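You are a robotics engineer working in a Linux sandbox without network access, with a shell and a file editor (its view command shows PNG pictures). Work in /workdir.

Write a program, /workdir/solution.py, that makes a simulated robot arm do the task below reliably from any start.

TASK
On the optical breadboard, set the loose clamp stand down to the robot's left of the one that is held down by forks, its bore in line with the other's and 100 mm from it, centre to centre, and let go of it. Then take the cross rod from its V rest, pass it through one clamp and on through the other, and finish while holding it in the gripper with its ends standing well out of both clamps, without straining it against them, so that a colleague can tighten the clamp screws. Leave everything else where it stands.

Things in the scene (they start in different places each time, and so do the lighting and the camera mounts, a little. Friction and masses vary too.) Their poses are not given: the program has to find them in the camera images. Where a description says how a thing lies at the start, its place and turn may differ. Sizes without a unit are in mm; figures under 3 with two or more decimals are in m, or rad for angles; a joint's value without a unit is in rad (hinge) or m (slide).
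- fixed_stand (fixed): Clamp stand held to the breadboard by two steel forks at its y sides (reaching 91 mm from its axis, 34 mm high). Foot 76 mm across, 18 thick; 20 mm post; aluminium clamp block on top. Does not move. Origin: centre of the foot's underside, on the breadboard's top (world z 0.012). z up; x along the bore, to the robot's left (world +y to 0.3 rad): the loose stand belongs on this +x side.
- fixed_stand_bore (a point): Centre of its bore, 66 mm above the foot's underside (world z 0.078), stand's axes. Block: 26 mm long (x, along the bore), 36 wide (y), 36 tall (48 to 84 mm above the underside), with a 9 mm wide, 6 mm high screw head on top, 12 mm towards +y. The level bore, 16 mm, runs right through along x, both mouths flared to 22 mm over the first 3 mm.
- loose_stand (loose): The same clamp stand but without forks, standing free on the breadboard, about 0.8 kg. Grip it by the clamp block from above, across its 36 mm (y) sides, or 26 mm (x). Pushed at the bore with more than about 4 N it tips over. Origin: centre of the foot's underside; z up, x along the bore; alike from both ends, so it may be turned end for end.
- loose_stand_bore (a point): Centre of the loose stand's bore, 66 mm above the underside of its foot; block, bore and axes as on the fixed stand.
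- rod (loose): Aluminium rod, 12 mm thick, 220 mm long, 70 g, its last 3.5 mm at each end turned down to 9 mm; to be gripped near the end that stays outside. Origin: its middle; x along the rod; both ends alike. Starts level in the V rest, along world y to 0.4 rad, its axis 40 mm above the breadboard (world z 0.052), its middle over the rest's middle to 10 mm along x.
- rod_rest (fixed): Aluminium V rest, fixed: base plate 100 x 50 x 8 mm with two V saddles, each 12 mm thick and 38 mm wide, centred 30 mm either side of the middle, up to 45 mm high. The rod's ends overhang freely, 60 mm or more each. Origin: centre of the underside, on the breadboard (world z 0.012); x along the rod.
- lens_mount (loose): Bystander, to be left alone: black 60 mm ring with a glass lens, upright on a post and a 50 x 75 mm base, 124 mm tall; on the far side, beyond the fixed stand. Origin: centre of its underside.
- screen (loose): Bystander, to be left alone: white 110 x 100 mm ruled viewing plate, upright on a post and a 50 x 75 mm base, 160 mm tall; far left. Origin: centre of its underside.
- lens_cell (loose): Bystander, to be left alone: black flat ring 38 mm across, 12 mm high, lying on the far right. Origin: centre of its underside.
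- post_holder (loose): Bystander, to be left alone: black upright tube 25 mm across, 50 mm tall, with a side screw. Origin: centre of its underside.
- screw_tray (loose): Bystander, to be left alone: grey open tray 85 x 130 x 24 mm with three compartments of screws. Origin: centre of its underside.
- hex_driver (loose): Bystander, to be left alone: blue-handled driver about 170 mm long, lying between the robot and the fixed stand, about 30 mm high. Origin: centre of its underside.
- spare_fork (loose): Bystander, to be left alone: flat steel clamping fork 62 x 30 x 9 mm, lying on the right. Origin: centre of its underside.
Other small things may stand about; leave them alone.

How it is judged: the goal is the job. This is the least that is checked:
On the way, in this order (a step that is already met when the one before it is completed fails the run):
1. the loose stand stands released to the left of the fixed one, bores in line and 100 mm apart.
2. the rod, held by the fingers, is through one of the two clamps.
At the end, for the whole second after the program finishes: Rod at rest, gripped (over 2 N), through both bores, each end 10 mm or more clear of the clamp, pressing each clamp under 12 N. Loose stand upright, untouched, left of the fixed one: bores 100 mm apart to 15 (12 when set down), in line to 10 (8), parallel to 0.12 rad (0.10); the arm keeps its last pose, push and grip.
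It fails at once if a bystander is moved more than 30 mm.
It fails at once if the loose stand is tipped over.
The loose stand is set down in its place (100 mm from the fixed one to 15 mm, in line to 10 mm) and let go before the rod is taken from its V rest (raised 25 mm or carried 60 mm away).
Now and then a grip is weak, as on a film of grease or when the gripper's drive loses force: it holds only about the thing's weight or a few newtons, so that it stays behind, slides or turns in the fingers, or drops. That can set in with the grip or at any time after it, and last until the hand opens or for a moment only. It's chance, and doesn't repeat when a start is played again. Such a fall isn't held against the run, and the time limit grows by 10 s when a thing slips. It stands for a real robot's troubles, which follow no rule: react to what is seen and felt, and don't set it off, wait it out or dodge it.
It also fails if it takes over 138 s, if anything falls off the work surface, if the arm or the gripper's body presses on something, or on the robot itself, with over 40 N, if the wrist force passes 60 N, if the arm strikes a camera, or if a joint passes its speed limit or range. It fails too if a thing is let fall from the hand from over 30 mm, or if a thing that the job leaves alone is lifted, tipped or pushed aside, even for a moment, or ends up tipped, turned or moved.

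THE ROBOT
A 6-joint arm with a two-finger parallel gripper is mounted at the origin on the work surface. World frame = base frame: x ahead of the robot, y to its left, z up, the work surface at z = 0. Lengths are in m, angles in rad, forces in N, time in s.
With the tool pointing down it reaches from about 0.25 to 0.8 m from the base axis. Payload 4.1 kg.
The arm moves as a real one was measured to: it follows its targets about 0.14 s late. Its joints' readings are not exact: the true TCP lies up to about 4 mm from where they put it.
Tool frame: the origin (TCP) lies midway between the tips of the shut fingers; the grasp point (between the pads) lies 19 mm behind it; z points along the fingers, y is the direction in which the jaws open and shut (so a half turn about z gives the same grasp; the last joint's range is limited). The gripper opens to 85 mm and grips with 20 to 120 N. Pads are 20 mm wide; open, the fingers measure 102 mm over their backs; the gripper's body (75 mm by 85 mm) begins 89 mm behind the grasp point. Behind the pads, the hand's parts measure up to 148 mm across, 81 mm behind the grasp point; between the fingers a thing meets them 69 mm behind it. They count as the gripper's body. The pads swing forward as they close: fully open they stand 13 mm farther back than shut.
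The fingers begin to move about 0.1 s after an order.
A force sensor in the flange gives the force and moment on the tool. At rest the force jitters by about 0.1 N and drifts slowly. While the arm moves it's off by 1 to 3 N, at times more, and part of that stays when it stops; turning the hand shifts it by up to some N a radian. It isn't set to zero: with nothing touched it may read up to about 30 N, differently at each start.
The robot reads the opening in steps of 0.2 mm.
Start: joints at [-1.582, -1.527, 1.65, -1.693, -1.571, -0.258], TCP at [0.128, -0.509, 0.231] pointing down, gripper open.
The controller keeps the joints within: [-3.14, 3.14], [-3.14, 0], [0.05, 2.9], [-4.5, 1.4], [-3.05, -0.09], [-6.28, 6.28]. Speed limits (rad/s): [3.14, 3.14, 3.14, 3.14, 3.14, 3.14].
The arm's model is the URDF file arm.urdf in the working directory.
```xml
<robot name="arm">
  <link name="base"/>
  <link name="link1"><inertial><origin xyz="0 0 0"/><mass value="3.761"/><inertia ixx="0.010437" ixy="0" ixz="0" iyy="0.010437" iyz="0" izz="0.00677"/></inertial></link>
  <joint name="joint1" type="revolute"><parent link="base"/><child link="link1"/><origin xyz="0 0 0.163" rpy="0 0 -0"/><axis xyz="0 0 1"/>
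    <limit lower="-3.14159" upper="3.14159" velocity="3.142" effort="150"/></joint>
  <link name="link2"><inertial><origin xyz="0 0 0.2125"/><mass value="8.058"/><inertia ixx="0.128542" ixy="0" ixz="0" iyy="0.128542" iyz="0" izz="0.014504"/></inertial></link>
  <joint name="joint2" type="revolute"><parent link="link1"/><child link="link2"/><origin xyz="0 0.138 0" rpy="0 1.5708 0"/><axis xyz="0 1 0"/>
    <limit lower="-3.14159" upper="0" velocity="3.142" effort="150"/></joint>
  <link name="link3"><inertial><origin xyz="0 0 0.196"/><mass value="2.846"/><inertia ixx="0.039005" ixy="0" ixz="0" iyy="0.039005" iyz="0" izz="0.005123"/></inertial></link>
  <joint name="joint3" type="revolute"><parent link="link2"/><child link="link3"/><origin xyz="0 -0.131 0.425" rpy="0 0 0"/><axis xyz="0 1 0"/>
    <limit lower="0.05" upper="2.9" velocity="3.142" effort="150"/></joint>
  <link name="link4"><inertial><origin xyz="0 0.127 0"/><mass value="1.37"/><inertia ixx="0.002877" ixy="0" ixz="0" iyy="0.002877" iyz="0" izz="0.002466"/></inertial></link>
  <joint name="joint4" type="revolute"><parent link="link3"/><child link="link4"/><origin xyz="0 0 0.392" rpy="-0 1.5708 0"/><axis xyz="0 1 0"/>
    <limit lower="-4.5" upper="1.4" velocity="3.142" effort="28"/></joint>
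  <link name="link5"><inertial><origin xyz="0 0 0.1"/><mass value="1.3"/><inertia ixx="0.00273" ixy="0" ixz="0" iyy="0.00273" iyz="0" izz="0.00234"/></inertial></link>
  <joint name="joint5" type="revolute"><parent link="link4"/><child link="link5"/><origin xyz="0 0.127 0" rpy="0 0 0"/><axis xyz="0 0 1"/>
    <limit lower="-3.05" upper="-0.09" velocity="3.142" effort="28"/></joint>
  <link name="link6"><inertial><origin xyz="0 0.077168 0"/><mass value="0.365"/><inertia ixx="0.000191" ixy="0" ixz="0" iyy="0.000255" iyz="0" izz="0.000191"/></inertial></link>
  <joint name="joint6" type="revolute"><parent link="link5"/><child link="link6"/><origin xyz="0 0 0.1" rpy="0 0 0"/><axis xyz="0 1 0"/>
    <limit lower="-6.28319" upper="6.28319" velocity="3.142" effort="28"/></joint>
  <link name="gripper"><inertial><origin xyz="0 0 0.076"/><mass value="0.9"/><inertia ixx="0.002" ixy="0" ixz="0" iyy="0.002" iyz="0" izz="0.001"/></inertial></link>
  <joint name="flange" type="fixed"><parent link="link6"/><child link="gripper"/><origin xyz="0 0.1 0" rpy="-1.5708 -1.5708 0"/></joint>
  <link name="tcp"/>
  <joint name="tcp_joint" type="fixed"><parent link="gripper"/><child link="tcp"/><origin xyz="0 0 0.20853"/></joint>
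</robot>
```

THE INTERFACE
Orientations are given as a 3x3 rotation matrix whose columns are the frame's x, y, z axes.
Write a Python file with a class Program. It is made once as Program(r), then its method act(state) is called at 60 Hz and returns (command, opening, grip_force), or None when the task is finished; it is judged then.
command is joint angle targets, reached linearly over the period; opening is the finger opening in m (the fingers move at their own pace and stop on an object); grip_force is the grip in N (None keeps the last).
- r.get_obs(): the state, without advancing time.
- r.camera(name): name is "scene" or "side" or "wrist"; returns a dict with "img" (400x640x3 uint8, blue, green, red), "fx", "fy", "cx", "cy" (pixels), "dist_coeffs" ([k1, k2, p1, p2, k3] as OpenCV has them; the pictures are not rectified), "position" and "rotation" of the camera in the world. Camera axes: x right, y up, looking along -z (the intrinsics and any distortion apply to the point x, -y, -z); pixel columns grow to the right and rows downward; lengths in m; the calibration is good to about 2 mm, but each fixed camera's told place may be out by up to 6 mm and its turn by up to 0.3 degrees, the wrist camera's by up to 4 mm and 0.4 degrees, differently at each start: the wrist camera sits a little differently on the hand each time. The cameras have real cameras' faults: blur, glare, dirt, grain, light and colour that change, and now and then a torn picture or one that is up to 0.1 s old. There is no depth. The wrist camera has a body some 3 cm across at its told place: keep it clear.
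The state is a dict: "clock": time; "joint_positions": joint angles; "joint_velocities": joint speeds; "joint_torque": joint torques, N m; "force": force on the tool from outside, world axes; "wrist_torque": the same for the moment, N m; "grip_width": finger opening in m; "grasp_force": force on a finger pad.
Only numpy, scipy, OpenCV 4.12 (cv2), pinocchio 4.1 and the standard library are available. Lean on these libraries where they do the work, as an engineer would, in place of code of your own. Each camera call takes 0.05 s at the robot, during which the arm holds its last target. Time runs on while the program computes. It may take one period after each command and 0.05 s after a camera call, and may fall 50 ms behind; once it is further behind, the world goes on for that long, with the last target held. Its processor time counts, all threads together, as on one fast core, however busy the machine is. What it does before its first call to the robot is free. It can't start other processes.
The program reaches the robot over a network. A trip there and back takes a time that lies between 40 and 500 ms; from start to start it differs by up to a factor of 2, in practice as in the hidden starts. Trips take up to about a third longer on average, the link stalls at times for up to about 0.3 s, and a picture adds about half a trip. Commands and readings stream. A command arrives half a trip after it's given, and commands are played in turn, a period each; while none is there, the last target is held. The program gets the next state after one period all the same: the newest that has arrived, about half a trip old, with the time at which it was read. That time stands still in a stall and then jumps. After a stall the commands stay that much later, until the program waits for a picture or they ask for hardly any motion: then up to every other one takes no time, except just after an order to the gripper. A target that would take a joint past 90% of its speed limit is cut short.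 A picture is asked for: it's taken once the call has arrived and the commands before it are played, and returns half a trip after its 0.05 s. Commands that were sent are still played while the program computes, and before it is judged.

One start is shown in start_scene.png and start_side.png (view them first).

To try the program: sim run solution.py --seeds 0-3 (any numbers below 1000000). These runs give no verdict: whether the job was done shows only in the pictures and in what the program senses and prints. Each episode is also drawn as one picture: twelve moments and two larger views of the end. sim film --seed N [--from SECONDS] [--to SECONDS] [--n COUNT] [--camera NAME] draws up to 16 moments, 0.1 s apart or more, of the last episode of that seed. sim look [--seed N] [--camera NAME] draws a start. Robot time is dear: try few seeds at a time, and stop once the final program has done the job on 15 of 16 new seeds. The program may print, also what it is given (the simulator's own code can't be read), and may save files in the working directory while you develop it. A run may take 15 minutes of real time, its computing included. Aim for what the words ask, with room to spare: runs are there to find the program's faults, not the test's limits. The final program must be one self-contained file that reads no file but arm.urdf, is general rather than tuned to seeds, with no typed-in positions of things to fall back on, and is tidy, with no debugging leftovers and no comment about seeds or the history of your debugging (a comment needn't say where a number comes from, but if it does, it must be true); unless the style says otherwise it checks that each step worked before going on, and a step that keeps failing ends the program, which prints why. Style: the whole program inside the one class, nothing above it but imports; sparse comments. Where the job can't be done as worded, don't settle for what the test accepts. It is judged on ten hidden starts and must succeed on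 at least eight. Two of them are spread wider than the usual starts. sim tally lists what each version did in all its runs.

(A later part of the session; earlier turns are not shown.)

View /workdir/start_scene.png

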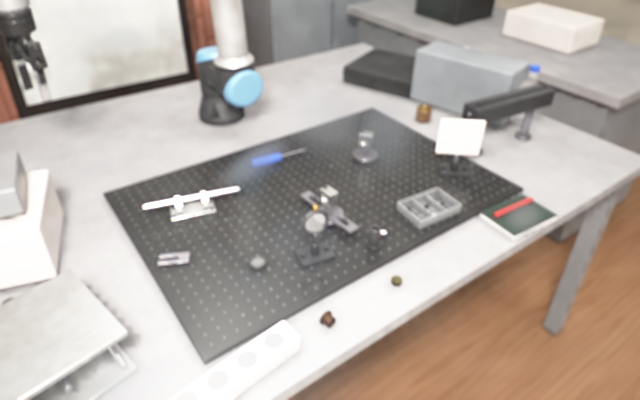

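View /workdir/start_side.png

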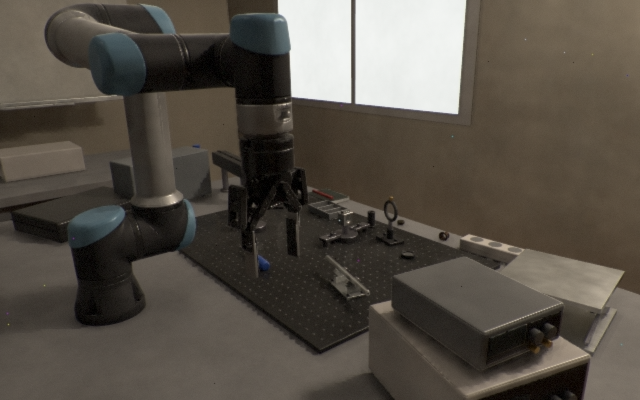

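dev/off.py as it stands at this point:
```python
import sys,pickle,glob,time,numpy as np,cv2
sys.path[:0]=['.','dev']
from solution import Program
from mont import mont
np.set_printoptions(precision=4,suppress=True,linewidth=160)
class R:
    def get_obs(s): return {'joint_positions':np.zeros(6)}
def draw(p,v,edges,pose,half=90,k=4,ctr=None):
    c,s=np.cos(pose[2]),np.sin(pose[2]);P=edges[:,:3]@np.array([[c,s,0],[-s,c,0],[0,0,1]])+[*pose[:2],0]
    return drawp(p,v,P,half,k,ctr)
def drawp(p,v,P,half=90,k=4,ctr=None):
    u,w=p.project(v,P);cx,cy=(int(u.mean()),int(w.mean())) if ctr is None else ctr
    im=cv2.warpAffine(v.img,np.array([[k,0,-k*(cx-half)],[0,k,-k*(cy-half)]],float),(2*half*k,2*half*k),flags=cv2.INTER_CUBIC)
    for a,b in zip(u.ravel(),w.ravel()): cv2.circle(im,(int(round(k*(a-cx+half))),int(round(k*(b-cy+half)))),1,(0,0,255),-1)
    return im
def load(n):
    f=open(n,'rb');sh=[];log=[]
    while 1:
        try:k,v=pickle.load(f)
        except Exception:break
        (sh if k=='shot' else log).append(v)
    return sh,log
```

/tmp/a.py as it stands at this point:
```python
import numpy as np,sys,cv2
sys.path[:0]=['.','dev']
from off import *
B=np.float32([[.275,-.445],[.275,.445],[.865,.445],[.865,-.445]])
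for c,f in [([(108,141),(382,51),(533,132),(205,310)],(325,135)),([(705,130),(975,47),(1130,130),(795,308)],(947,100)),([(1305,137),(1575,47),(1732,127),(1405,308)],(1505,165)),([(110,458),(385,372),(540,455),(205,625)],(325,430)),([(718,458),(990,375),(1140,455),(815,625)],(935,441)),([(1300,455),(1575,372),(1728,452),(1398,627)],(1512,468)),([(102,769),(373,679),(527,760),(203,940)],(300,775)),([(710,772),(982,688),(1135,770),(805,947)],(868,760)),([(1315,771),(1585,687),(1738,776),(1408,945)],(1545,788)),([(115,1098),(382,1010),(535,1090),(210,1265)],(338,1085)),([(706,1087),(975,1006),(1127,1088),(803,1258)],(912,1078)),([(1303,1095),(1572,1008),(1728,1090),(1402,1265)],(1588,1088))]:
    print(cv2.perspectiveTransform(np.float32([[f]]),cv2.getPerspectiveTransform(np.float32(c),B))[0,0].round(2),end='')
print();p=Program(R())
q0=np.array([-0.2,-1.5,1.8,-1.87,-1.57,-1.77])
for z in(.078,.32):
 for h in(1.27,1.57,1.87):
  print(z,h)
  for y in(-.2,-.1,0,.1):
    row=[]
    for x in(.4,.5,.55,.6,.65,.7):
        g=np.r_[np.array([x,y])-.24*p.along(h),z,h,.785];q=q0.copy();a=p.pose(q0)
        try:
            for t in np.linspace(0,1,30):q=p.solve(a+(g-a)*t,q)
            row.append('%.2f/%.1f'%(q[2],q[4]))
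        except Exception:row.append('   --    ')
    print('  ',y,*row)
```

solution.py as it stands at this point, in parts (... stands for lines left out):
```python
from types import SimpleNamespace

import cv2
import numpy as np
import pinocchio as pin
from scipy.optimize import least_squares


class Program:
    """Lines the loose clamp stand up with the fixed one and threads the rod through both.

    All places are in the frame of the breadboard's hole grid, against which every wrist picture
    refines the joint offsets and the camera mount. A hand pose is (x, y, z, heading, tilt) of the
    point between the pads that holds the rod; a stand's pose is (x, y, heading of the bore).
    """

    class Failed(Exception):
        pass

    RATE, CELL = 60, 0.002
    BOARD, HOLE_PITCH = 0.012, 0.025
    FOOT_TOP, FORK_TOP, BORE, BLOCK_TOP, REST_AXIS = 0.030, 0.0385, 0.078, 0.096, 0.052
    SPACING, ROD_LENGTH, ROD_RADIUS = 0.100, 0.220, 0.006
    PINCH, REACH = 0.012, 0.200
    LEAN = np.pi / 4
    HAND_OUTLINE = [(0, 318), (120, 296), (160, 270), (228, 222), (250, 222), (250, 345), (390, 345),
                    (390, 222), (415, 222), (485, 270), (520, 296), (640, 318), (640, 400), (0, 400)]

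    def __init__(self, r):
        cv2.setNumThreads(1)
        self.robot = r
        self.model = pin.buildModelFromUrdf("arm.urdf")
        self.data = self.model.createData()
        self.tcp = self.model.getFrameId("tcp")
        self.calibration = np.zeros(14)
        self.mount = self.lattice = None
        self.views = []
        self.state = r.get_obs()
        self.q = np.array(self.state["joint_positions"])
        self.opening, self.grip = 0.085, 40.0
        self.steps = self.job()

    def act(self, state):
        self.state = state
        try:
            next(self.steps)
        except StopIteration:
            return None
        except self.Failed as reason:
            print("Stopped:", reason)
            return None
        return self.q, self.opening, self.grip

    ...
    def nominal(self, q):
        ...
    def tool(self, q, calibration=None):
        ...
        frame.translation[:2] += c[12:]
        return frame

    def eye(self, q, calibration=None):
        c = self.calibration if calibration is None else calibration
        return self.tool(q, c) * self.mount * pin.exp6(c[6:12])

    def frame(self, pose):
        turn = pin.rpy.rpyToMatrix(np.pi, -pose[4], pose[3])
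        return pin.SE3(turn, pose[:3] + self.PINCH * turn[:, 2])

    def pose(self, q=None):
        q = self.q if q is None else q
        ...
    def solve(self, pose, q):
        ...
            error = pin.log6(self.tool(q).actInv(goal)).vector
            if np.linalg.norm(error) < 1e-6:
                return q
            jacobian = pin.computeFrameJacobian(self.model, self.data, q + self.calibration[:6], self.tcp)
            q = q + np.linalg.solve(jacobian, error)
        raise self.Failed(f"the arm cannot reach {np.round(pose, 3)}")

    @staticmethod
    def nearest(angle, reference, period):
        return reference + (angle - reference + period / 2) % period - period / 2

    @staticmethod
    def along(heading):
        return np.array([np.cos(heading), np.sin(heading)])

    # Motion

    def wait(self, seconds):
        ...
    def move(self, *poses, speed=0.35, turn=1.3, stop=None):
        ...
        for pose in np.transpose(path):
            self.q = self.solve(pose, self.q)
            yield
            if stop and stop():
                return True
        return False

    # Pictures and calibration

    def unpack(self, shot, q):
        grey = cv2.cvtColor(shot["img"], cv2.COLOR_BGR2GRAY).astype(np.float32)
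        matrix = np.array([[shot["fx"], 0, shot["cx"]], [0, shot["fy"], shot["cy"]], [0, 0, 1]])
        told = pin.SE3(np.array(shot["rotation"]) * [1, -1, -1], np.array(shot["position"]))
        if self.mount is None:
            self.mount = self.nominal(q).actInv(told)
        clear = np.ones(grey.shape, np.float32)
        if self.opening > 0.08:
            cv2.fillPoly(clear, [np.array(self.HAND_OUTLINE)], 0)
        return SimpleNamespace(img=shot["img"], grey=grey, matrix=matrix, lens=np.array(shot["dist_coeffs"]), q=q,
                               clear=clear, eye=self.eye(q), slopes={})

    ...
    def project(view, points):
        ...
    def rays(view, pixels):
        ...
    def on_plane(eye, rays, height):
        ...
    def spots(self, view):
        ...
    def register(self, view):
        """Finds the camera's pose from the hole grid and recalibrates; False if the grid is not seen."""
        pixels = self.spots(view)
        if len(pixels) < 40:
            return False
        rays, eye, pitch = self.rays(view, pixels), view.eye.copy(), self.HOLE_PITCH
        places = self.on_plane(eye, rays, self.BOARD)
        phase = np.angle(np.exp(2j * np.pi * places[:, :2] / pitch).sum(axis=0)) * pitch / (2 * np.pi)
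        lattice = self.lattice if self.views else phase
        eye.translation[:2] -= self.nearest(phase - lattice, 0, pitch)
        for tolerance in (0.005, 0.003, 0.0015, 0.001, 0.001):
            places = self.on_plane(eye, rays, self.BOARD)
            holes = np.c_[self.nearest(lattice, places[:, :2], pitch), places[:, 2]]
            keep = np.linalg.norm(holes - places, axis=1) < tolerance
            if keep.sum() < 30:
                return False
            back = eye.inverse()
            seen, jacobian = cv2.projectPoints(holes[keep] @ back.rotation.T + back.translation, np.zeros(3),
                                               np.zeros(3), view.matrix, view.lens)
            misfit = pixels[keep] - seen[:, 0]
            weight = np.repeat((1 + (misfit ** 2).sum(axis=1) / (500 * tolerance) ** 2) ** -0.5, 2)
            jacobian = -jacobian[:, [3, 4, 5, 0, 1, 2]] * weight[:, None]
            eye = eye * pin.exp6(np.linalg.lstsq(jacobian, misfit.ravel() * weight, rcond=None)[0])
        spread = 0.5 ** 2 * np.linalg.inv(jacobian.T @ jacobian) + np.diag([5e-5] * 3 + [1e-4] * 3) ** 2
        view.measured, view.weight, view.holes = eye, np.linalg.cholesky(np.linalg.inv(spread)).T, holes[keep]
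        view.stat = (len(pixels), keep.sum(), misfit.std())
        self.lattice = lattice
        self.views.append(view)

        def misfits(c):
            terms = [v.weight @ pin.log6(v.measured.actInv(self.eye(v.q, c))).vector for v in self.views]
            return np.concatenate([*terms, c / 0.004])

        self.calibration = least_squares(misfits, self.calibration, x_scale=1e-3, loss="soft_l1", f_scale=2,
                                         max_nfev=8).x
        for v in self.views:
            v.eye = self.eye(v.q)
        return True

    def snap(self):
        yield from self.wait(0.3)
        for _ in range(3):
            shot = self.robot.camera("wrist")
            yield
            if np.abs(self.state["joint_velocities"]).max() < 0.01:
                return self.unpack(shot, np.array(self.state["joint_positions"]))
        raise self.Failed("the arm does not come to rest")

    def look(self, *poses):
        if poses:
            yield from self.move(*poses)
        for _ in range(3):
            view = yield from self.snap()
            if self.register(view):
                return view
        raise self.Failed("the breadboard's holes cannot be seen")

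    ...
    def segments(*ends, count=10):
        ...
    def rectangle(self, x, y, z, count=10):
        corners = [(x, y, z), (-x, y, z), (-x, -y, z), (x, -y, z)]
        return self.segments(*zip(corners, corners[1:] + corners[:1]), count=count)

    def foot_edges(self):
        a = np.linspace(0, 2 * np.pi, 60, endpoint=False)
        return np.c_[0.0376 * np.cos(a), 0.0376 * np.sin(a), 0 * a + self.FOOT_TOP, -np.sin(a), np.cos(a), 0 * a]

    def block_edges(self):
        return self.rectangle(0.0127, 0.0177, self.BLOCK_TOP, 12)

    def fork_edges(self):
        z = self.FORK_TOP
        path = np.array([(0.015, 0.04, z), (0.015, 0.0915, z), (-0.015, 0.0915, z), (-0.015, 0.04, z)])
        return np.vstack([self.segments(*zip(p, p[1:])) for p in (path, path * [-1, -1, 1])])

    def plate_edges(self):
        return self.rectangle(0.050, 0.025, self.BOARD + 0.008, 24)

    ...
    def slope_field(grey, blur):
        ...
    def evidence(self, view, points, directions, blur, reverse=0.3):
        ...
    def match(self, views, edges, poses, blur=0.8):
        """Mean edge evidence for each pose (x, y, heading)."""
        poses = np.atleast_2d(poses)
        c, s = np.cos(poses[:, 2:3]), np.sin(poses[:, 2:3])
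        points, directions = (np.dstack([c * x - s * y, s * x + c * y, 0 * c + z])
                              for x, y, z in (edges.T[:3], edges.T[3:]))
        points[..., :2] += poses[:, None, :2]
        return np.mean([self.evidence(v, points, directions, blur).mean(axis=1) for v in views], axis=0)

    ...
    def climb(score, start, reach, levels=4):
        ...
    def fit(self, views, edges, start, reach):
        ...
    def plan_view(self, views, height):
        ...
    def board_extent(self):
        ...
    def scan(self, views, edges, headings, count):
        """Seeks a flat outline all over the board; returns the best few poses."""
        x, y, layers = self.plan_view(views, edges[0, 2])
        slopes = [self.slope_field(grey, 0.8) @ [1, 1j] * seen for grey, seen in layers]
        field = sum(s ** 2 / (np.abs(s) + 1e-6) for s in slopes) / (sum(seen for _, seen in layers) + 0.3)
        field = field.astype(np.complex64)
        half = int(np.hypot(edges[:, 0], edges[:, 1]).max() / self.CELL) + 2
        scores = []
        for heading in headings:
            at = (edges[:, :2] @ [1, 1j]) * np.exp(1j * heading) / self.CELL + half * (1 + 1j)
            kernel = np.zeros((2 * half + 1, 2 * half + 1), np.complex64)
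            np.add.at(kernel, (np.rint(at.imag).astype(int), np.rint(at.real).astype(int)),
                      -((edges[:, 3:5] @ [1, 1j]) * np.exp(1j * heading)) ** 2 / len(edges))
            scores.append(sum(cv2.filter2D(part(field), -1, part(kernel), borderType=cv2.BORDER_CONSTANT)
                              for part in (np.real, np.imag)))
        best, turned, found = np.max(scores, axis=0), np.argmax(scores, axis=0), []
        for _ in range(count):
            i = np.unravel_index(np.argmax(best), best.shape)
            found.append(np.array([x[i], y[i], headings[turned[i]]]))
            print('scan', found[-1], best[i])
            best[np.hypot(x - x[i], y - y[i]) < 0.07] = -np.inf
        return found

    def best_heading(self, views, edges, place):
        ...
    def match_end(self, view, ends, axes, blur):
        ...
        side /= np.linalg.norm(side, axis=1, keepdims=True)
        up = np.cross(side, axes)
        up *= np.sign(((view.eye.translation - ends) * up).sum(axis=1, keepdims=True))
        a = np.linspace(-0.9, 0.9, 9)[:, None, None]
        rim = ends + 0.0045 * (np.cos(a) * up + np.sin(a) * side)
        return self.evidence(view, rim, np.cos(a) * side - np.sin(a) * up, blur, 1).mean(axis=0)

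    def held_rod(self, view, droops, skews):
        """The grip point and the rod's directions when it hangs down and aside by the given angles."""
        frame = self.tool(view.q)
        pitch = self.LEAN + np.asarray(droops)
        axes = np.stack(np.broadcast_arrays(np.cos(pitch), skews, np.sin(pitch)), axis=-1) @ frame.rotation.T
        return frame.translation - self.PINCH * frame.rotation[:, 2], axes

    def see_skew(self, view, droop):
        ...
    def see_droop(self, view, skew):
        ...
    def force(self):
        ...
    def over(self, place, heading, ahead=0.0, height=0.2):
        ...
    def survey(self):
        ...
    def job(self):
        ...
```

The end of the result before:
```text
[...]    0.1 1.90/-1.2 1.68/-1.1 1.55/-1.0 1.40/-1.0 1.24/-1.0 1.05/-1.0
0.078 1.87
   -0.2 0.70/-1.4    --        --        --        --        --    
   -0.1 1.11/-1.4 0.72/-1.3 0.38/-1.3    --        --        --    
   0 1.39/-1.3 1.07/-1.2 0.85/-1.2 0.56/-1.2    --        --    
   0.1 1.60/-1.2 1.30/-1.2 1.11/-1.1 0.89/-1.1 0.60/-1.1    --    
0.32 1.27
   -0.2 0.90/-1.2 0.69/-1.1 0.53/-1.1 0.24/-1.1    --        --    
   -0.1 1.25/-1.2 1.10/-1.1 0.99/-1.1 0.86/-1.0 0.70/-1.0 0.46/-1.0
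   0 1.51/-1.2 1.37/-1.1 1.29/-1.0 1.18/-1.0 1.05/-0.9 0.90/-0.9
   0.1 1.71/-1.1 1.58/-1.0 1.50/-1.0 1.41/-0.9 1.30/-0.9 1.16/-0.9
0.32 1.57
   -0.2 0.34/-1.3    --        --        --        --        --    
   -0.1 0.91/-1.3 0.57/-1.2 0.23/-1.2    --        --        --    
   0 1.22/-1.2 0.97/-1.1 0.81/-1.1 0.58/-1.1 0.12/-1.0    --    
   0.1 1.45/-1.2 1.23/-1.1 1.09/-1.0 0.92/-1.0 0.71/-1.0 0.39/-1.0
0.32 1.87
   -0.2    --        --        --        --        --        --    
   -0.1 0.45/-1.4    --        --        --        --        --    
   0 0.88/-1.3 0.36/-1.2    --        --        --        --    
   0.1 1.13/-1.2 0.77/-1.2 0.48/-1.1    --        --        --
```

```bash
cd /workdir; python3 - <<'E'
s=open('solution.py').read()
def rep(a,b):
    global s
    assert a in s,a
    s=s.replace(a,b)
def between(a,b,new):
    global s
    i=s.index(a);j=s.index(b,i) if b else len(s)
    s=s[:i]+new+s[j:]
rep("from types import","from collections import deque\nfrom types import")
rep("least_squares\n\n","least_squares\nfrom scipy.spatial.transform import Rotation\n\n")
between("    All places are","    class Failed",'''    All places are in the frame of the breadboard's hole grid, against which the wrist pictures
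    refine the joint offsets and the camera mount. A hand pose is (x, y, z, heading, tilt, roll) of
    the pinch point between the pads; a thing's pose is (x, y, heading). The rod is held with the
    hand leaning back, which brings its tip into the wrist camera's view.
    """

''')
between("    SPACING, ROD","    HAND_OUTLINE",'''    SPACING, HALF_BLOCK, FOOT_RADIUS = 0.100, 0.013, 0.038
    HALF_ROD, ROD_RADIUS = 0.110, 0.006
    PINCH, REACH, LEAN = 0.012, 0.200, np.pi / 4
    STAND_HOLD, STAND_LIFT = 0.072, 0.055
    STAND_GRIP, ROD_GRIP = 50.0, 70.0
    OPEN, STANDOFF = 0.085, -0.040
    UP = np.array([0, 0, 1.0, 0, 0, 0])
''')
rep('''        self.opening, self.grip = 0.085, 40.0
''','''        self.opening, self.grip = self.OPEN, self.STAND_GRIP
        self.wrenches = deque(maxlen=6)
        self.fixed = self.loose = self.rest = self.fixed_view = None
        self.driver = np.zeros((0, 2))
        self.grasp = self.line = self.unloaded = None
        self.droop, self.skews, self.roll, self.nudge = 0.0, [], 0.0, np.zeros(3)
''')
rep('''        self.state = state
''','''        self.state = state
        self.wrenches.append(np.r_[state["force"], state["wrist_torque"]])
''')
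between("    def frame(self","    def solve",'''    @staticmethod
    def at(place, z, heading, tilt=0.0, roll=0.0):
        return np.array([place[0], place[1], z, heading, tilt, roll])

    def frame(self, pose):
        turn = pin.rpy.rpyToMatrix(pose[5], 0, pose[3]) @ pin.rpy.rpyToMatrix(np.pi, -pose[4], 0)
        return pin.SE3(turn, pose[:3] + self.PINCH * turn[:, 2])

    def pose(self, q=None):
        q = self.q if q is None else np.array(q)
        frame = self.tool(q)
        heading, roll, pitch = Rotation.from_matrix(frame.rotation * [1, -1, -1]).as_euler("ZXY")
        heading = self.nearest(heading, q[0] - q[5], 2 * np.pi)
        return self.at(*np.split(frame.translation - self.PINCH * frame.rotation[:, 2], [2])[:1],
                       frame.translation[2] - self.PINCH * frame.rotation[2, 2], heading, -pitch, roll)

''')
rep('''self.at(*np.split(frame.translation - self.PINCH * frame.rotation[:, 2], [2])[:1],
                       frame.translation[2] - self.PINCH * frame.rotation[2, 2], heading, -pitch, roll)''','np.r_[frame.translation - self.PINCH * frame.rotation[:, 2], heading, -pitch, roll]')
rep('''    @staticmethod
    def nearest(''','''    def in_reach(self, pose, elbow=0.5):
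        q = np.array([0, -1.5, 1.9, -1.97, -np.pi / 2, -pose[3]])
        try:
            for step in np.linspace(self.pose(q), pose, 25):
                q = self.solve(step, q)
        except self.Failed:
            return False
        return elbow < q[2] < 2.8

    def raised(self, pose, lowest=0.135):
        """The pose lifted so that a dangling rod clears the stands, or as high as the arm reaches."""
        options = [np.r_[pose[:2], z, pose[3:]] for z in np.linspace(0.32, lowest, 7)]
        return next((p for p in options if self.in_reach(p)), options[-1])

    @staticmethod
    def nearest(''')
between("    # Motion","    # Pictures",'''    # Motion and touch

    def wait(self, seconds, until=None):
        for _ in range(int(seconds * self.RATE)):
            yield
            if until and until():
                return True
        return False

    def move(self, *poses, speed=0.35, turn=1.7, stop=None):
        """Runs through the poses with rounded corners; returns True if stop() cut it short."""
        knots = np.array([self.pose(), *poses])
        legs = np.diff(knots, axis=0)
        spans = np.maximum(np.linalg.norm(legs[:, :3], axis=1) / speed, np.linalg.norm(legs[:, 3:], axis=1) / turn)
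        times = np.r_[0, np.cumsum(spans + 1e-3)] * self.RATE
        window = np.hanning(int(min(12 + 70 * speed, 36)))
        ticks = np.arange(-len(window), times[-1] + len(window))
        path = [np.convolve(np.interp(ticks, times, k), window / window.sum(), "valid") for k in knots.T]
        for pose in np.transpose(path):
            start, goal = self.q, self.solve(pose, self.q)
            count = int(np.abs(goal - start).max() * self.RATE / 2.3) + 1
            for share in np.arange(1, count + 1) / count:
                self.q = start + share * (goal - start)
                yield
                if stop and stop():
                    return True
        return False

    def arrived(self):
        return (np.abs(self.state["joint_positions"] - self.q).max() < 0.003
                and np.abs(self.state["joint_velocities"]).max() < 0.004)

    def feel_towards(self, pose, speed, touched):
        """A guarded move. Readings come late, so on a touch the arm goes back to where it was felt."""
        if not (yield from self.move(pose, speed=speed, stop=touched)):
            yield from self.wait(1.5, lambda: touched() or self.arrived())
            if not touched():
                return False
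        yield from self.move(self.pose(self.state["joint_positions"]), speed=0.05)
        return True

    def wrench(self):
        return np.mean(self.wrenches, axis=0)

    def firm(self):
        return self.state["grasp_force"] > 0.5 * self.grip

    def close(self, grip, narrowest, widest):
        yield from self.wait(0.15)
        self.opening, self.grip = 0.0, grip
        yield from self.wait(2.0, self.firm)
        yield from self.wait(0.15)
        return self.firm() and narrowest < self.state["grip_width"] < widest

    def release(self, opening):
        yield from self.wait(0.15)
        self.opening = opening
        if not (yield from self.wait(3.0, lambda: self.state["grip_width"] > min(opening - 0.01, 0.045))):
            raise self.Failed("the gripper does not open")

''')
rep('''        yield from self.wait(0.3)
        for _ in range(3):
            shot = self.robot.camera("wrist")
            yield
''','''        yield from self.wait(0.35)
        for _ in range(4):
            shot = self.robot.camera("wrist")
            yield from self.wait(0.1)
''')
rep("if self.opening > 0.08:","if self.opening == self.OPEN:")
rep("        view.stat = (len(pixels), keep.sum(), misfit.std())\n","")
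rep('''        for _ in range(3):
            view = yield from self.snap()
            if self.register(view):
                return view
        raise self.Failed("the breadboard's holes cannot be seen")
''','''        for _ in range(2):
            view = yield from self.snap()
            if self.register(view) or len(self.views) > 4:
                return view
        raise self.Failed("the breadboard's holes cannot be seen")

    def over(self, place, heading, short=0.0, height=0.19):
        """The upright hand pose that has the camera above a place, or some way short of it."""
        return self.at(place[:2] - (self.mount.translation[0] + short) * self.along(heading), height, heading)
''')
rep('''    def block_edges(self):
        return self.rectangle(0.0127, 0.0177, self.BLOCK_TOP, 12)
''','''    def block_edges(self):
        return self.rectangle(0.0127, 0.0177, self.BLOCK_TOP, 12)

    def stand_edges(self):
        return np.vstack([self.foot_edges(), self.block_edges()])
''')
rep('''"""Mean edge evidence for each pose (x, y, heading)."""''','''"""Mean edge evidence for each pose (x, y, heading), with its height above the board if given."""''')
rep('''        points[..., :2] += poses[:, None, :2]
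''','''        points[..., :2] += poses[:, None, :2]
        points[..., 2] += poses[:, 3:].sum(axis=1, keepdims=True)
''')
rep("            print('scan', found[-1], best[i])\n","")
between("    def held_rod",None,'''    def find_driver(self, views):
        """Points along the blue-handled driver, its shaft allowed for on either side."""
        points = []
        for view in views:
            blue, green, red = cv2.blur(view.img, (3, 3)).transpose(2, 0, 1).astype(float)
            rows, columns = np.nonzero((blue > 1.5 * red + 10) & (blue > 1.25 * green))
            if len(rows) > 100:
                points.append(self.on_plane(view.eye, self.rays(view, np.c_[columns, rows]), 0.03)[:, :2])
        if points:
            points = np.vstack(points)
            middle = np.median(points, axis=0)
            axis = np.linalg.svd(points[np.linalg.norm(points - middle, axis=1) < 0.06] - middle, False)[2][0]
            self.driver = middle + np.linspace(-0.12, 0.12, 17)[:, None] * axis

    def survey(self, shift=0.0):
        views = []
        for x, y in ((0.38, -0.22), (0.46, 0.0), (0.38, 0.22)):
            views.append((yield from self.look(self.at((x + shift, y), 0.39, 0, 0.1))))
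        return views

    def find_things(self):
        for shift in (0.0, 0.06):
            views = yield from self.survey(shift)
            feet = self.scan(views, self.foot_edges(), [0], 3)
            fixed, forked = max((self.best_heading(views, self.fork_edges(), f) for f in feet), key=lambda f: f[1])
            loose, footed = self.pick_foot(views, feet, fixed)
            plates = self.scan(views, self.plate_edges(), np.pi / 2 + np.arange(-0.6, 0.61, 0.05), 3)
            rest, plated = max((self.fit(views, self.plate_edges(), p, (0.003, 0.003, 0.03)) for p in plates),
                               key=lambda p: p[1])
            print('survey', fixed, forked, loose, footed, rest, plated) #DBG
            if forked > 0.3 and footed > 0.3 and plated > 0.3:
                self.fixed, self.loose, self.rest = fixed, np.r_[loose[:2], fixed[2]], rest
                self.find_driver(views)
                return
        raise self.Failed("the two stands and the V rest cannot all be found")

    def pick_foot(self, views, feet, fixed):
        fits = [self.fit(views, self.foot_edges(), foot, (0.004, 0.004, 0)) for foot in feet
                if np.linalg.norm(foot[:2] - fixed[:2]) > 0.05]
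        return max(fits, key=lambda f: f[1])

    def measure_fixed(self, views):
        edges = np.vstack([self.stand_edges(), self.fork_edges()])
        self.fixed, score = self.fit([self.fixed_view, *views], edges, self.fixed, (0.004, 0.004, 0.04))
        print('fixed', self.fixed, score) #DBG
        if score < 0.3:
            raise self.Failed("the fixed stand cannot be measured")

    def measure_loose(self):
        for height in (0.19, 0.36):
            first = yield from self.look(self.over(self.loose, self.loose[2], 0.04, height))
            foot, score = self.pick_foot([first], self.scan([first], self.foot_edges(), [0], 3), self.fixed)
            if score < 0.4:
                continue
            heading = self.nearest(self.best_heading([first], self.block_edges(), foot)[0][2], self.fixed[2], np.pi)
            views = [first, (yield from self.look(self.over(foot, heading)))]
            rough = self.best_heading(views, self.block_edges(), foot)[0]
            self.loose, score = self.fit(views, self.stand_edges(), rough, (0.003, 0.003, 0.05))
            self.loose[2] = self.nearest(self.loose[2], self.fixed[2], np.pi)
            print('loose', self.loose, score, self.state['clock']) #DBG
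            if score > 0.4:
                return views
        raise self.Failed("the loose stand is not seen standing upright")

    # The loose stand

    def stand_route(self, start, goal):
        """Corner points of a way round the fixed clamp that passes over as little as possible."""
        centre, across = self.fixed[:2], self.along(self.fixed[2] + np.pi / 2)
        low_things = np.vstack([self.driver, centre + np.linspace(-0.08, 0.08, 9)[:, None] * across,
                                self.rest[:2] + np.linspace(-0.11, 0.11, 13)[:, None] * self.along(self.rest[2])])
        routes = [[]] + [[(x, centre[1] + y) for y in ys] for x in np.arange(0.31, centre[0] - 0.08, 0.015)
                         for ys in ([-0.05], [0.05], [0.12], [-0.07, 0.09], [-0.16, 0.09], [-0.16, 0.16])]

        def cost(route):
            knots = np.array([start, *route, goal])
            lengths = np.r_[0, np.cumsum(np.linalg.norm(np.diff(knots, axis=0), axis=1))]
            points = np.transpose([np.interp(np.arange(0, lengths[-1] + 0.004, 0.004), lengths, k) for k in knots.T])
            gaps = np.linalg.norm(points[:, None] - low_things, axis=2).min(axis=1) - self.FOOT_RADIUS
            crowding = np.maximum(0.09 - np.linalg.norm(points - centre, axis=1), 0)
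            return np.sum(1 + 8 * np.clip((0.025 - gaps) / 0.02, 0, 1) + 2e4 * crowding)

        return min(routes, key=cost)

    def stand_sag(self):
        """How far the stand has slid down in the fingers; None if it is not seen there."""
        view = yield from self.snap()
        hand = self.pose(view.q)

        def score(shifts, blur):
            places = hand[:2] + shifts[:, :1] * self.along(hand[3])
            poses = np.c_[places, np.full(len(shifts), hand[3]), hand[2] - self.STAND_HOLD - shifts[:, 1]]
            return self.match([view], self.stand_edges(), poses, blur)

        fits = [self.climb(score, (0, sag), (0.004, 0.005), 3) for sag in (0, 0.01, 0.02, 0.03)]
        (_, sag), quality = max(fits, key=lambda f: f[1])
        print('sag', fits, self.state['grasp_force']) #DBG
        return sag if quality > 0.2 else None

    def holds_stand(self):
        return self.state["grip_width"] > 0.028

    def put_stand_down(self, place, sag):
        if self.holds_stand():
            hover = 0.035 if sag is None else 0.004 + 1.2 * max(sag, 0)
            loaded = self.wrench()[2]

            def landed():
                return self.wrench()[2] - loaded > 4

            if not (yield from self.move(self.at(place, self.STAND_HOLD + hover, place[2]), speed=0.07, stop=landed)):
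                yield from self.feel_towards(self.at(place, self.STAND_HOLD - 0.001, place[2]), 0.004, landed)
        yield from self.release(self.OPEN)
        hand = self.pose()
        self.loose = hand[[0, 1, 3]]
        yield from self.move(self.at(hand, 0.15, hand[3]), speed=0.2)

    def shift_stand(self, goal):
        start, top = self.loose, self.STAND_HOLD + self.STAND_LIFT
        self.opening = 0.065
        yield from self.move(self.at(start, 0.15, start[2]), self.at(start, self.STAND_HOLD, start[2]), speed=0.15)
        free = self.wrench()[2]
        if not (yield from self.close(self.STAND_GRIP, 0.028, 0.040)):
            print("The grip on the stand is poor; taking it again.")
            yield from self.release(self.OPEN)
            yield from self.move(self.at(start, 0.15, start[2]), speed=0.2)
            return
        yield from self.move(self.at(start, top, start[2]), speed=0.1)
        sag = yield from self.stand_sag()
        if not (self.holds_stand() and self.firm() and free - self.wrench()[2] > 3 and (sag or 0) < 0.004):
            print("The stand slipped as it was lifted; taking it again.")
            yield from self.put_stand_down(start, sag)
            return
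        route = [*self.stand_route(start[:2], goal[:2]), goal]
        print('route', route) #DBG
        headings = np.linspace(start[2], goal[2], len(route) + 1)[1:]
        if (yield from self.move(*[self.at(p, top, h) for p, h in zip(route, headings)], speed=0.22,
                                 stop=lambda: not self.holds_stand())):
            print("The stand fell from the fingers.")
            yield from self.move(self.pose(self.state["joint_positions"]) + 0.04 * self.UP, speed=0.2)
        yield from self.put_stand_down(goal, (yield from self.stand_sag()))

    def place_stand(self):
        self.fixed_view = yield from self.look(
            self.at(self.fixed[:2] - 0.11 * self.along(self.fixed[2]), 0.19, self.fixed[2], 0.5, -0.3))
        self.measure_fixed([])
        yield from self.measure_loose()
        for _ in range(5):
            goal = self.fixed + np.r_[self.SPACING * self.along(self.fixed[2]), 0]
            yield from self.shift_stand(goal)
            views = yield from self.measure_loose()
            error = self.loose - goal
            lengthwise, aside = (abs(error[:2] @ self.along(goal[2] + a)) for a in (0, np.pi / 2))
            print('error', error) #DBG
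            if lengthwise < 0.005 and aside < 0.003 and abs(error[2]) < 0.06:
                self.measure_fixed(views[:1])
                return
        raise self.Failed("the loose stand cannot be set down in its place")

    # The rod in the hand

    def held_rod(self, view, droops, skews):
        """The pinch point and the rod's directions when it points down and aside by the given angles."""
        frame = self.tool(view.q)
        pitch = self.LEAN + np.asarray(droops)
        axes = np.stack(np.broadcast_arrays(np.cos(pitch), skews, np.sin(pitch)), axis=-1) @ frame.rotation.T
        return frame.translation - self.PINCH * frame.rotation[:, 2], axes

    def skew(self):
        return np.median(self.skews) if self.skews else 0.0

    def see_skew(self, view, droop):
        skews = np.linspace(-0.01, 0.01, 41)
        pinch, axes = self.held_rod(view, droop, skews)
        spine = pinch + np.linspace(0.07, self.REACH - 0.006, 60)[:, None, None] * axes
        side = self.ROD_RADIUS * self.tool(view.q).rotation[:, 1]
        left, right = (self.evidence(view, spine + s * side, axes, 0.6, 1).mean(axis=0) for s in (-1, 1))
        return skews[np.argmax(np.minimum(left, right) + 0.3 * (left + right))]

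    def see_tip(self, view, least=-0.05, most=0.85):
        """The droop at which the rod's lengthwise stripes end in a rim, and how clear that rim is."""
        droops = np.arange(least, most, 0.002)
        pinch, axes = self.held_rod(view, droops, self.skew())
        rim = self.match_end(view, pinch + self.REACH * axes, axes, 0.8)
        striped = np.cumsum(np.clip(-rim - 0.1, -0.4, 0.4)[::-1])[::-1]
        best = np.argmax(rim + 0.25 * np.r_[striped[6:], np.zeros(6)])
        print('tip %.3f %.2f' % (droops[best], rim[best]), self.state['grasp_force'], self.state['grip_width'], self.state['clock']) #DBG
        return droops[best], rim[best]

    def holds_rod(self):
        return self.state["grip_width"] > 0.002

    def rod_sits_well(self, limit):
        """Measures the rod in the hand; False if it is gone, loose, or has turned by over the limit."""
        view = yield from self.snap()
        droop, clarity = self.see_tip(view)
        if not (self.holds_rod() and self.firm()) or abs(droop) > limit:
            return False
        if clarity > 0.35 or abs(droop - self.droop) > 0.01:
            self.droop = droop
            self.skews.append(self.see_skew(view, droop))
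        return True

    # The rod in its rest

    def rod_grasp(self, middle, heading):
        return self.at(middle[:2] - (self.REACH - self.HALF_ROD) * self.along(heading), self.REST_AXIS, heading,
                       self.LEAN)

    def choose_end(self):
        """The rod's heading for the end at which the leaning hand is clear of the stands and over the board."""
        low, high = self.board_extent()

        def room(heading):
            grasp = self.rod_grasp(self.rest, heading)
            spine = grasp[:2] - np.linspace(0, 0.11, 12)[:, None] * self.along(heading)
            widths = np.linspace(0.025, 0.05, 12)
            stands = min((np.linalg.norm(spine - s[:2], axis=1) - widths).min() for s in (self.fixed, self.loose))
            edge = min((spine[-1] - low).min(), (high - spine[-1]).min())
            print('room', heading, stands - 0.023, edge + 0.02) #DBG
            return min(stands - 0.023, edge + 0.02) - (not self.in_reach(grasp + 0.09 * self.UP, 0.3))

        ahead, behind = self.rest[2], self.rest[2] + np.pi
        return ahead if room(ahead) > min(room(behind), 0.015) else behind

    def measure_rod(self, views):
        self.rest, score = self.fit(views, self.plate_edges(), self.rest, (0.003, 0.003, 0.03))
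        axis = np.r_[self.along(self.rest[2]), 0]
        middles = np.r_[self.rest[:2], self.REST_AXIS] + np.arange(-0.03, 0.03, 0.00025)[:, None] * axis
        ends = [np.mean([self.match_end(view, middles + self.HALF_ROD * out, np.tile(out, (len(middles), 1)), 0.8)
                         for view in views], axis=0) for out in (axis, -axis)]
        both = np.minimum(*ends) + 0.5 * np.add(*ends)
        print('rod', self.rest, score, middles[np.argmax(both)], both.max(), np.sort(both[np.abs(np.arange(len(both)) - both.argmax()) > 16])[-1]) #DBG
        return middles[np.argmax(both)] if score > 0.25 and both.max() > 0.4 else None

    def take_rod(self, heading):
        self.opening = self.OPEN
        views = [(yield from self.look(self.over(self.rest, heading, -0.025, 0.21)))]
        views.append((yield from self.look(self.rod_grasp(self.rest, heading) + 0.09 * self.UP)))
        middle = self.measure_rod(views)
        if middle is None:
            return False
        self.grasp = self.rod_grasp(middle, self.nearest(self.rest[2], heading, np.pi))
        self.opening, free = 0.04, self.wrench()
        if (yield from self.move(self.grasp + 0.07 * self.UP, self.grasp, speed=0.1,
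                                 stop=lambda: np.linalg.norm((self.wrench() - free)[:3]) > 8)):
            raise self.Failed("something is in the way of the rod's end")
        self.droop, self.skews, self.nudge = 0.0, [], np.zeros(3)
        if (yield from self.close(self.ROD_GRIP, 0.002, 0.014)):
            yield from self.move(self.grasp + 0.02 * self.UP, speed=0.06, stop=lambda: not self.firm())
            if (yield from self.rod_sits_well(0.025)):
                return True
            yield from self.move(self.grasp + 0.004 * self.UP, speed=0.04)
        print("The rod slipped in its rest; taking it again.")
        yield from self.leave_rod()
        return False

    def leave_rod(self):
        yield from self.release(0.04)
        yield from self.move(self.pose() + 0.11 * self.UP, speed=0.2)

    def carry(self, goal, stop=None):
        """Up and across to above the goal, making any half turn with the arm drawn in."""
        start, goal = self.raised(self.pose()), self.raised(goal)
        hub = (start + goal) / 2
        if abs(goal[3] - start[3]) > np.pi / 2:
            hub[:2] = 0.42, hub[1] / 2
        return (yield from self.move(start, self.raised(hub), goal, speed=0.4, turn=1.4, stop=stop))

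    def return_rod(self):
        """Draws the rod, however it hangs, through the far saddle until it lies level in the rest."""
        heading = self.grasp[3]
        notch = self.rest[:2] + 0.036 * self.along(heading)
        sweep = [self.at(notch + 0.022 * self.along(heading), self.REST_AXIS + 0.185, heading, self.LEAN)]
        for angle in np.linspace(np.pi / 2, 0.25, 9):
            length = self.REACH - 0.016 / np.sin(angle)
            sweep.append(self.at(notch - length * np.cos(angle) * self.along(heading),
                                 self.REST_AXIS + length * np.sin(angle), heading, self.LEAN))
        yield from self.carry(sweep[0])
        yield from self.move(sweep[0], speed=0.15)
        free = self.wrench()
        if (yield from self.move(*sweep[1:], self.grasp + 0.01 * self.UP, speed=0.1,
                                 stop=lambda: np.linalg.norm((self.wrench() - free)[:3]) > 20)):
            raise self.Failed("the rod jams on its way back into the rest")
        yield from self.leave_rod()

    def retrieve_rod(self):
        raise self.Failed("the rod is lost")
        yield

    # Threading

    def threading(self, depth):
        """The hand pose that has the rod on the bores' line, its tip this far past the fixed one's centre."""
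        skew = self.skew()
        pose = self.at(self.fixed[:2] + (depth - self.REACH) * self.along(self.line), self.BORE,
                       self.line + skew / np.cos(self.roll), self.LEAN + self.droop + skew * np.tan(self.roll),
                       self.roll)
        pose[:3] += self.nudge
        return pose

    def strained(self):
        load = self.wrench() - self.unloaded
        return np.linalg.norm(load[:3]) > 3 or np.linalg.norm(load[3:]) > 0.55

    def sideways_push(self, load):
        """The part across the rod of a load on its tip. Moments are read about the last joint."""
        hand, axis = self.pose(), np.r_[self.along(self.line), 0]
        self.tool(self.q)
        lever = hand[:3] + self.REACH * axis - self.data.oMi[6].translation
        trust = np.repeat([1, 10], 3)
        force = np.linalg.lstsq(np.vstack([np.eye(3), pin.skew(lever)]) * trust[:, None], load * trust, rcond=None)[0]
        return force - (force @ axis) * axis

    def advance(self, start, end, speed):
        """Feeds the rod on, giving way wherever it touches; False if it stays blocked."""
        for _ in range(4):
            loads = []

            def touched():
                loads.append(self.wrench() - self.unloaded)
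                return self.strained()

            if not (yield from self.feel_towards(self.threading(end), speed, touched)):
                return True
            depth = (self.pose()[:2] - self.fixed[:2]) @ self.along(self.line) + self.REACH
            yield from self.move(self.threading(max(start, depth - 0.012)), speed=0.03, stop=lambda: touched() and False)
            push = self.sideways_push(max(loads, key=np.linalg.norm))
            print('touch', depth, max(loads, key=np.linalg.norm), push) #DBG
            self.nudge += 0.001 * push / max(np.linalg.norm(push), 1.0)
            yield from self.move(self.threading(max(start, depth - 0.012)), speed=0.03)
            yield from self.wait(1.5, self.arrived)
            yield from self.wait(0.1)
        return False

    def pass_clamp(self, centre, start, end):
        """Creeps into a clamp's mouth, then goes on through."""
        mouth = centre - self.HALF_BLOCK
        yield from self.move(self.threading(mouth - 0.005), speed=0.04, stop=self.strained)
        if not (yield from self.advance(mouth - 0.005, mouth + 0.010, 0.005)):
            return False
        if start == self.STANDOFF and self.see_tip((yield from self.snap()))[0] > self.droop + 0.07:
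            return False
        return (yield from self.advance(mouth + 0.005, end, 0.03))

    def thread_rod(self):
        gap = np.linalg.norm(self.loose[:2] - self.fixed[:2])
        between, through = gap - 0.027, gap / 2 + self.HALF_ROD - 0.001
        if not (yield from self.rod_sits_well(0.12)):
            return False
        for _ in range(2):
            yield from self.move(self.threading(self.STANDOFF), speed=0.2)
            if not (yield from self.rod_sits_well(0.12)):
                return False
            yield from self.move(self.threading(self.STANDOFF + 0.01), speed=0.05)
            yield from self.wait(1.5, self.arrived)
            yield from self.wait(0.1)
            self.unloaded = self.wrench()
            if (yield from self.pass_clamp(0, self.STANDOFF, between)):
                droop, clarity = self.see_tip((yield from self.snap()), self.droop - 0.01, self.droop + 0.04)
                if clarity > 0.5 and droop > self.droop + 0.008 and self.firm():
                    self.droop = droop
                if (yield from self.pass_clamp(gap, between, through)):
                    return True
            print("The rod does not go through; drawing it back.")
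            yield from self.move(self.threading(self.STANDOFF), speed=0.05)
        return False

    def finish(self):
        for _ in range(3):
            if not self.firm():
                print("The grip has gone slack; taking the threaded rod again.")
                yield from self.release(0.03)
                yield from self.close(self.ROD_GRIP, 0.002, 0.014)
                yield from self.move(self.pose() + 0.001 * self.UP, speed=0.01)
            view = yield from self.snap()
            clarity = self.see_tip(view, self.droop - 0.02, self.droop + 0.028)[1]
            stand, score = self.fit([view], self.stand_edges(), self.loose, (0.004, 0.004, 0))
            load = np.linalg.norm((self.wrench() - self.unloaded)[:3])
            print('final', clarity, stand - self.loose, score, self.wrench() - self.unloaded, self.skews, self.nudge, self.roll) #DBG
            if self.holds_rod() and self.firm() and clarity > 0.25 and score > 0.15 and load < 6:
                print("Done: the rod is held through both clamps.")
                return
        raise self.Failed("it cannot be confirmed that the rod is held freely through both clamps")

    def job(self):
        yield from self.find_things()
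        yield from self.place_stand()
        self.line = np.arctan2(self.loose[1] - self.fixed[1], self.loose[0] - self.fixed[0])
        for self.roll in np.linspace(0, -0.8, 9):
            if self.in_reach(self.threading(self.STANDOFF) + 0.05 * self.UP):
                break
        heading = self.choose_end()
        for _ in range(5):
            if not (yield from self.take_rod(heading)):
                continue
            yield from self.carry(self.threading(self.STANDOFF), stop=lambda: not self.holds_rod())
            if (yield from self.thread_rod()):
                yield from self.finish()
                return
            print("The rod has slipped; it goes back to its rest.")
            yield from self.return_rod() if self.holds_rod() else self.retrieve_rod()
        raise self.Failed("the rod cannot be taken and threaded")
''')
open('solution.py','w').write(s)
E
cat > /tmp/a.py <<'E'
import numpy as np,sys,cv2,time
sys.path[:0]=['.','dev']
from off import *
p=Program(R())
for h in(1.27,1.57,1.87):
  print(h)
  for y in(-.2,-.1,0,.1):
    row=[]
    for x in(.4,.5,.55,.6,.65,.7):
        p.fixed=np.array([x,y,h]);p.line=h
        for p.roll in np.linspace(0,-.8,9):
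            if p.in_reach(p.threading(-.04)+.05*p.UP):break
        row.append('%.1f/%d/%.2f'%(p.roll,p.in_reach(p.threading(-.04)+.057*p.UP,.1),p.raised(p.threading(-.04))[2]))
    print('  ',y,*row)
t=time.time();p.in_reach(p.at((.5,0),.2,1));print(time.time()-t)
E
python3 /tmp/a.py
```

```text
1.27
   -0.2 0.0/1/0.32 0.0/1/0.32 0.0/1/0.32 0.0/1/0.26 0.0/1/0.20 0.0/1/0.14
   -0.1 0.0/1/0.32 0.0/1/0.32 0.0/1/0.32 0.0/1/0.32 0.0/1/0.32 0.0/1/0.29
   0 0.0/1/0.32 0.0/1/0.32 0.0/1/0.32 0.0/1/0.32 0.0/1/0.32 0.0/1/0.32
   0.1 0.0/1/0.32 0.0/1/0.32 0.0/1/0.32 0.0/1/0.32 0.0/1/0.32 0.0/1/0.32
1.57
   -0.2 0.0/1/0.29 0.0/1/0.17 -0.1/1/0.14 -0.3/1/0.14 -0.5/1/0.14 -0.7/1/0.14
   -0.1 0.0/1/0.32 0.0/1/0.32 0.0/1/0.26 0.0/1/0.20 -0.1/1/0.17 -0.3/1/0.17
   0 0.0/1/0.32 0.0/1/0.32 0.0/1/0.32 0.0/1/0.32 0.0/1/0.26 0.0/1/0.17
   0.1 0.0/1/0.32 0.0/1/0.32 0.0/1/0.32 0.0/1/0.32 0.0/1/0.32 0.0/1/0.29
1.87
   -0.2 0.0/1/0.14 -0.7/1/0.14 -0.8/1/0.14 -0.8/0/0.14 -0.8/0/0.14 -0.8/0/0.14
   -0.1 0.0/1/0.29 0.0/1/0.17 -0.2/1/0.14 -0.5/1/0.14 -0.8/1/0.14 -0.8/0/0.14
   0 0.0/1/0.32 0.0/1/0.29 0.0/1/0.20 -0.1/1/0.14 -0.3/1/0.14 -0.6/1/0.14
   0.1 0.0/1/0.32 0.0/1/0.32 0.0/1/0.29 0.0/1/0.23 -0.1/1/0.17 -0.3/1/0.14
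0.001219034194946289
```

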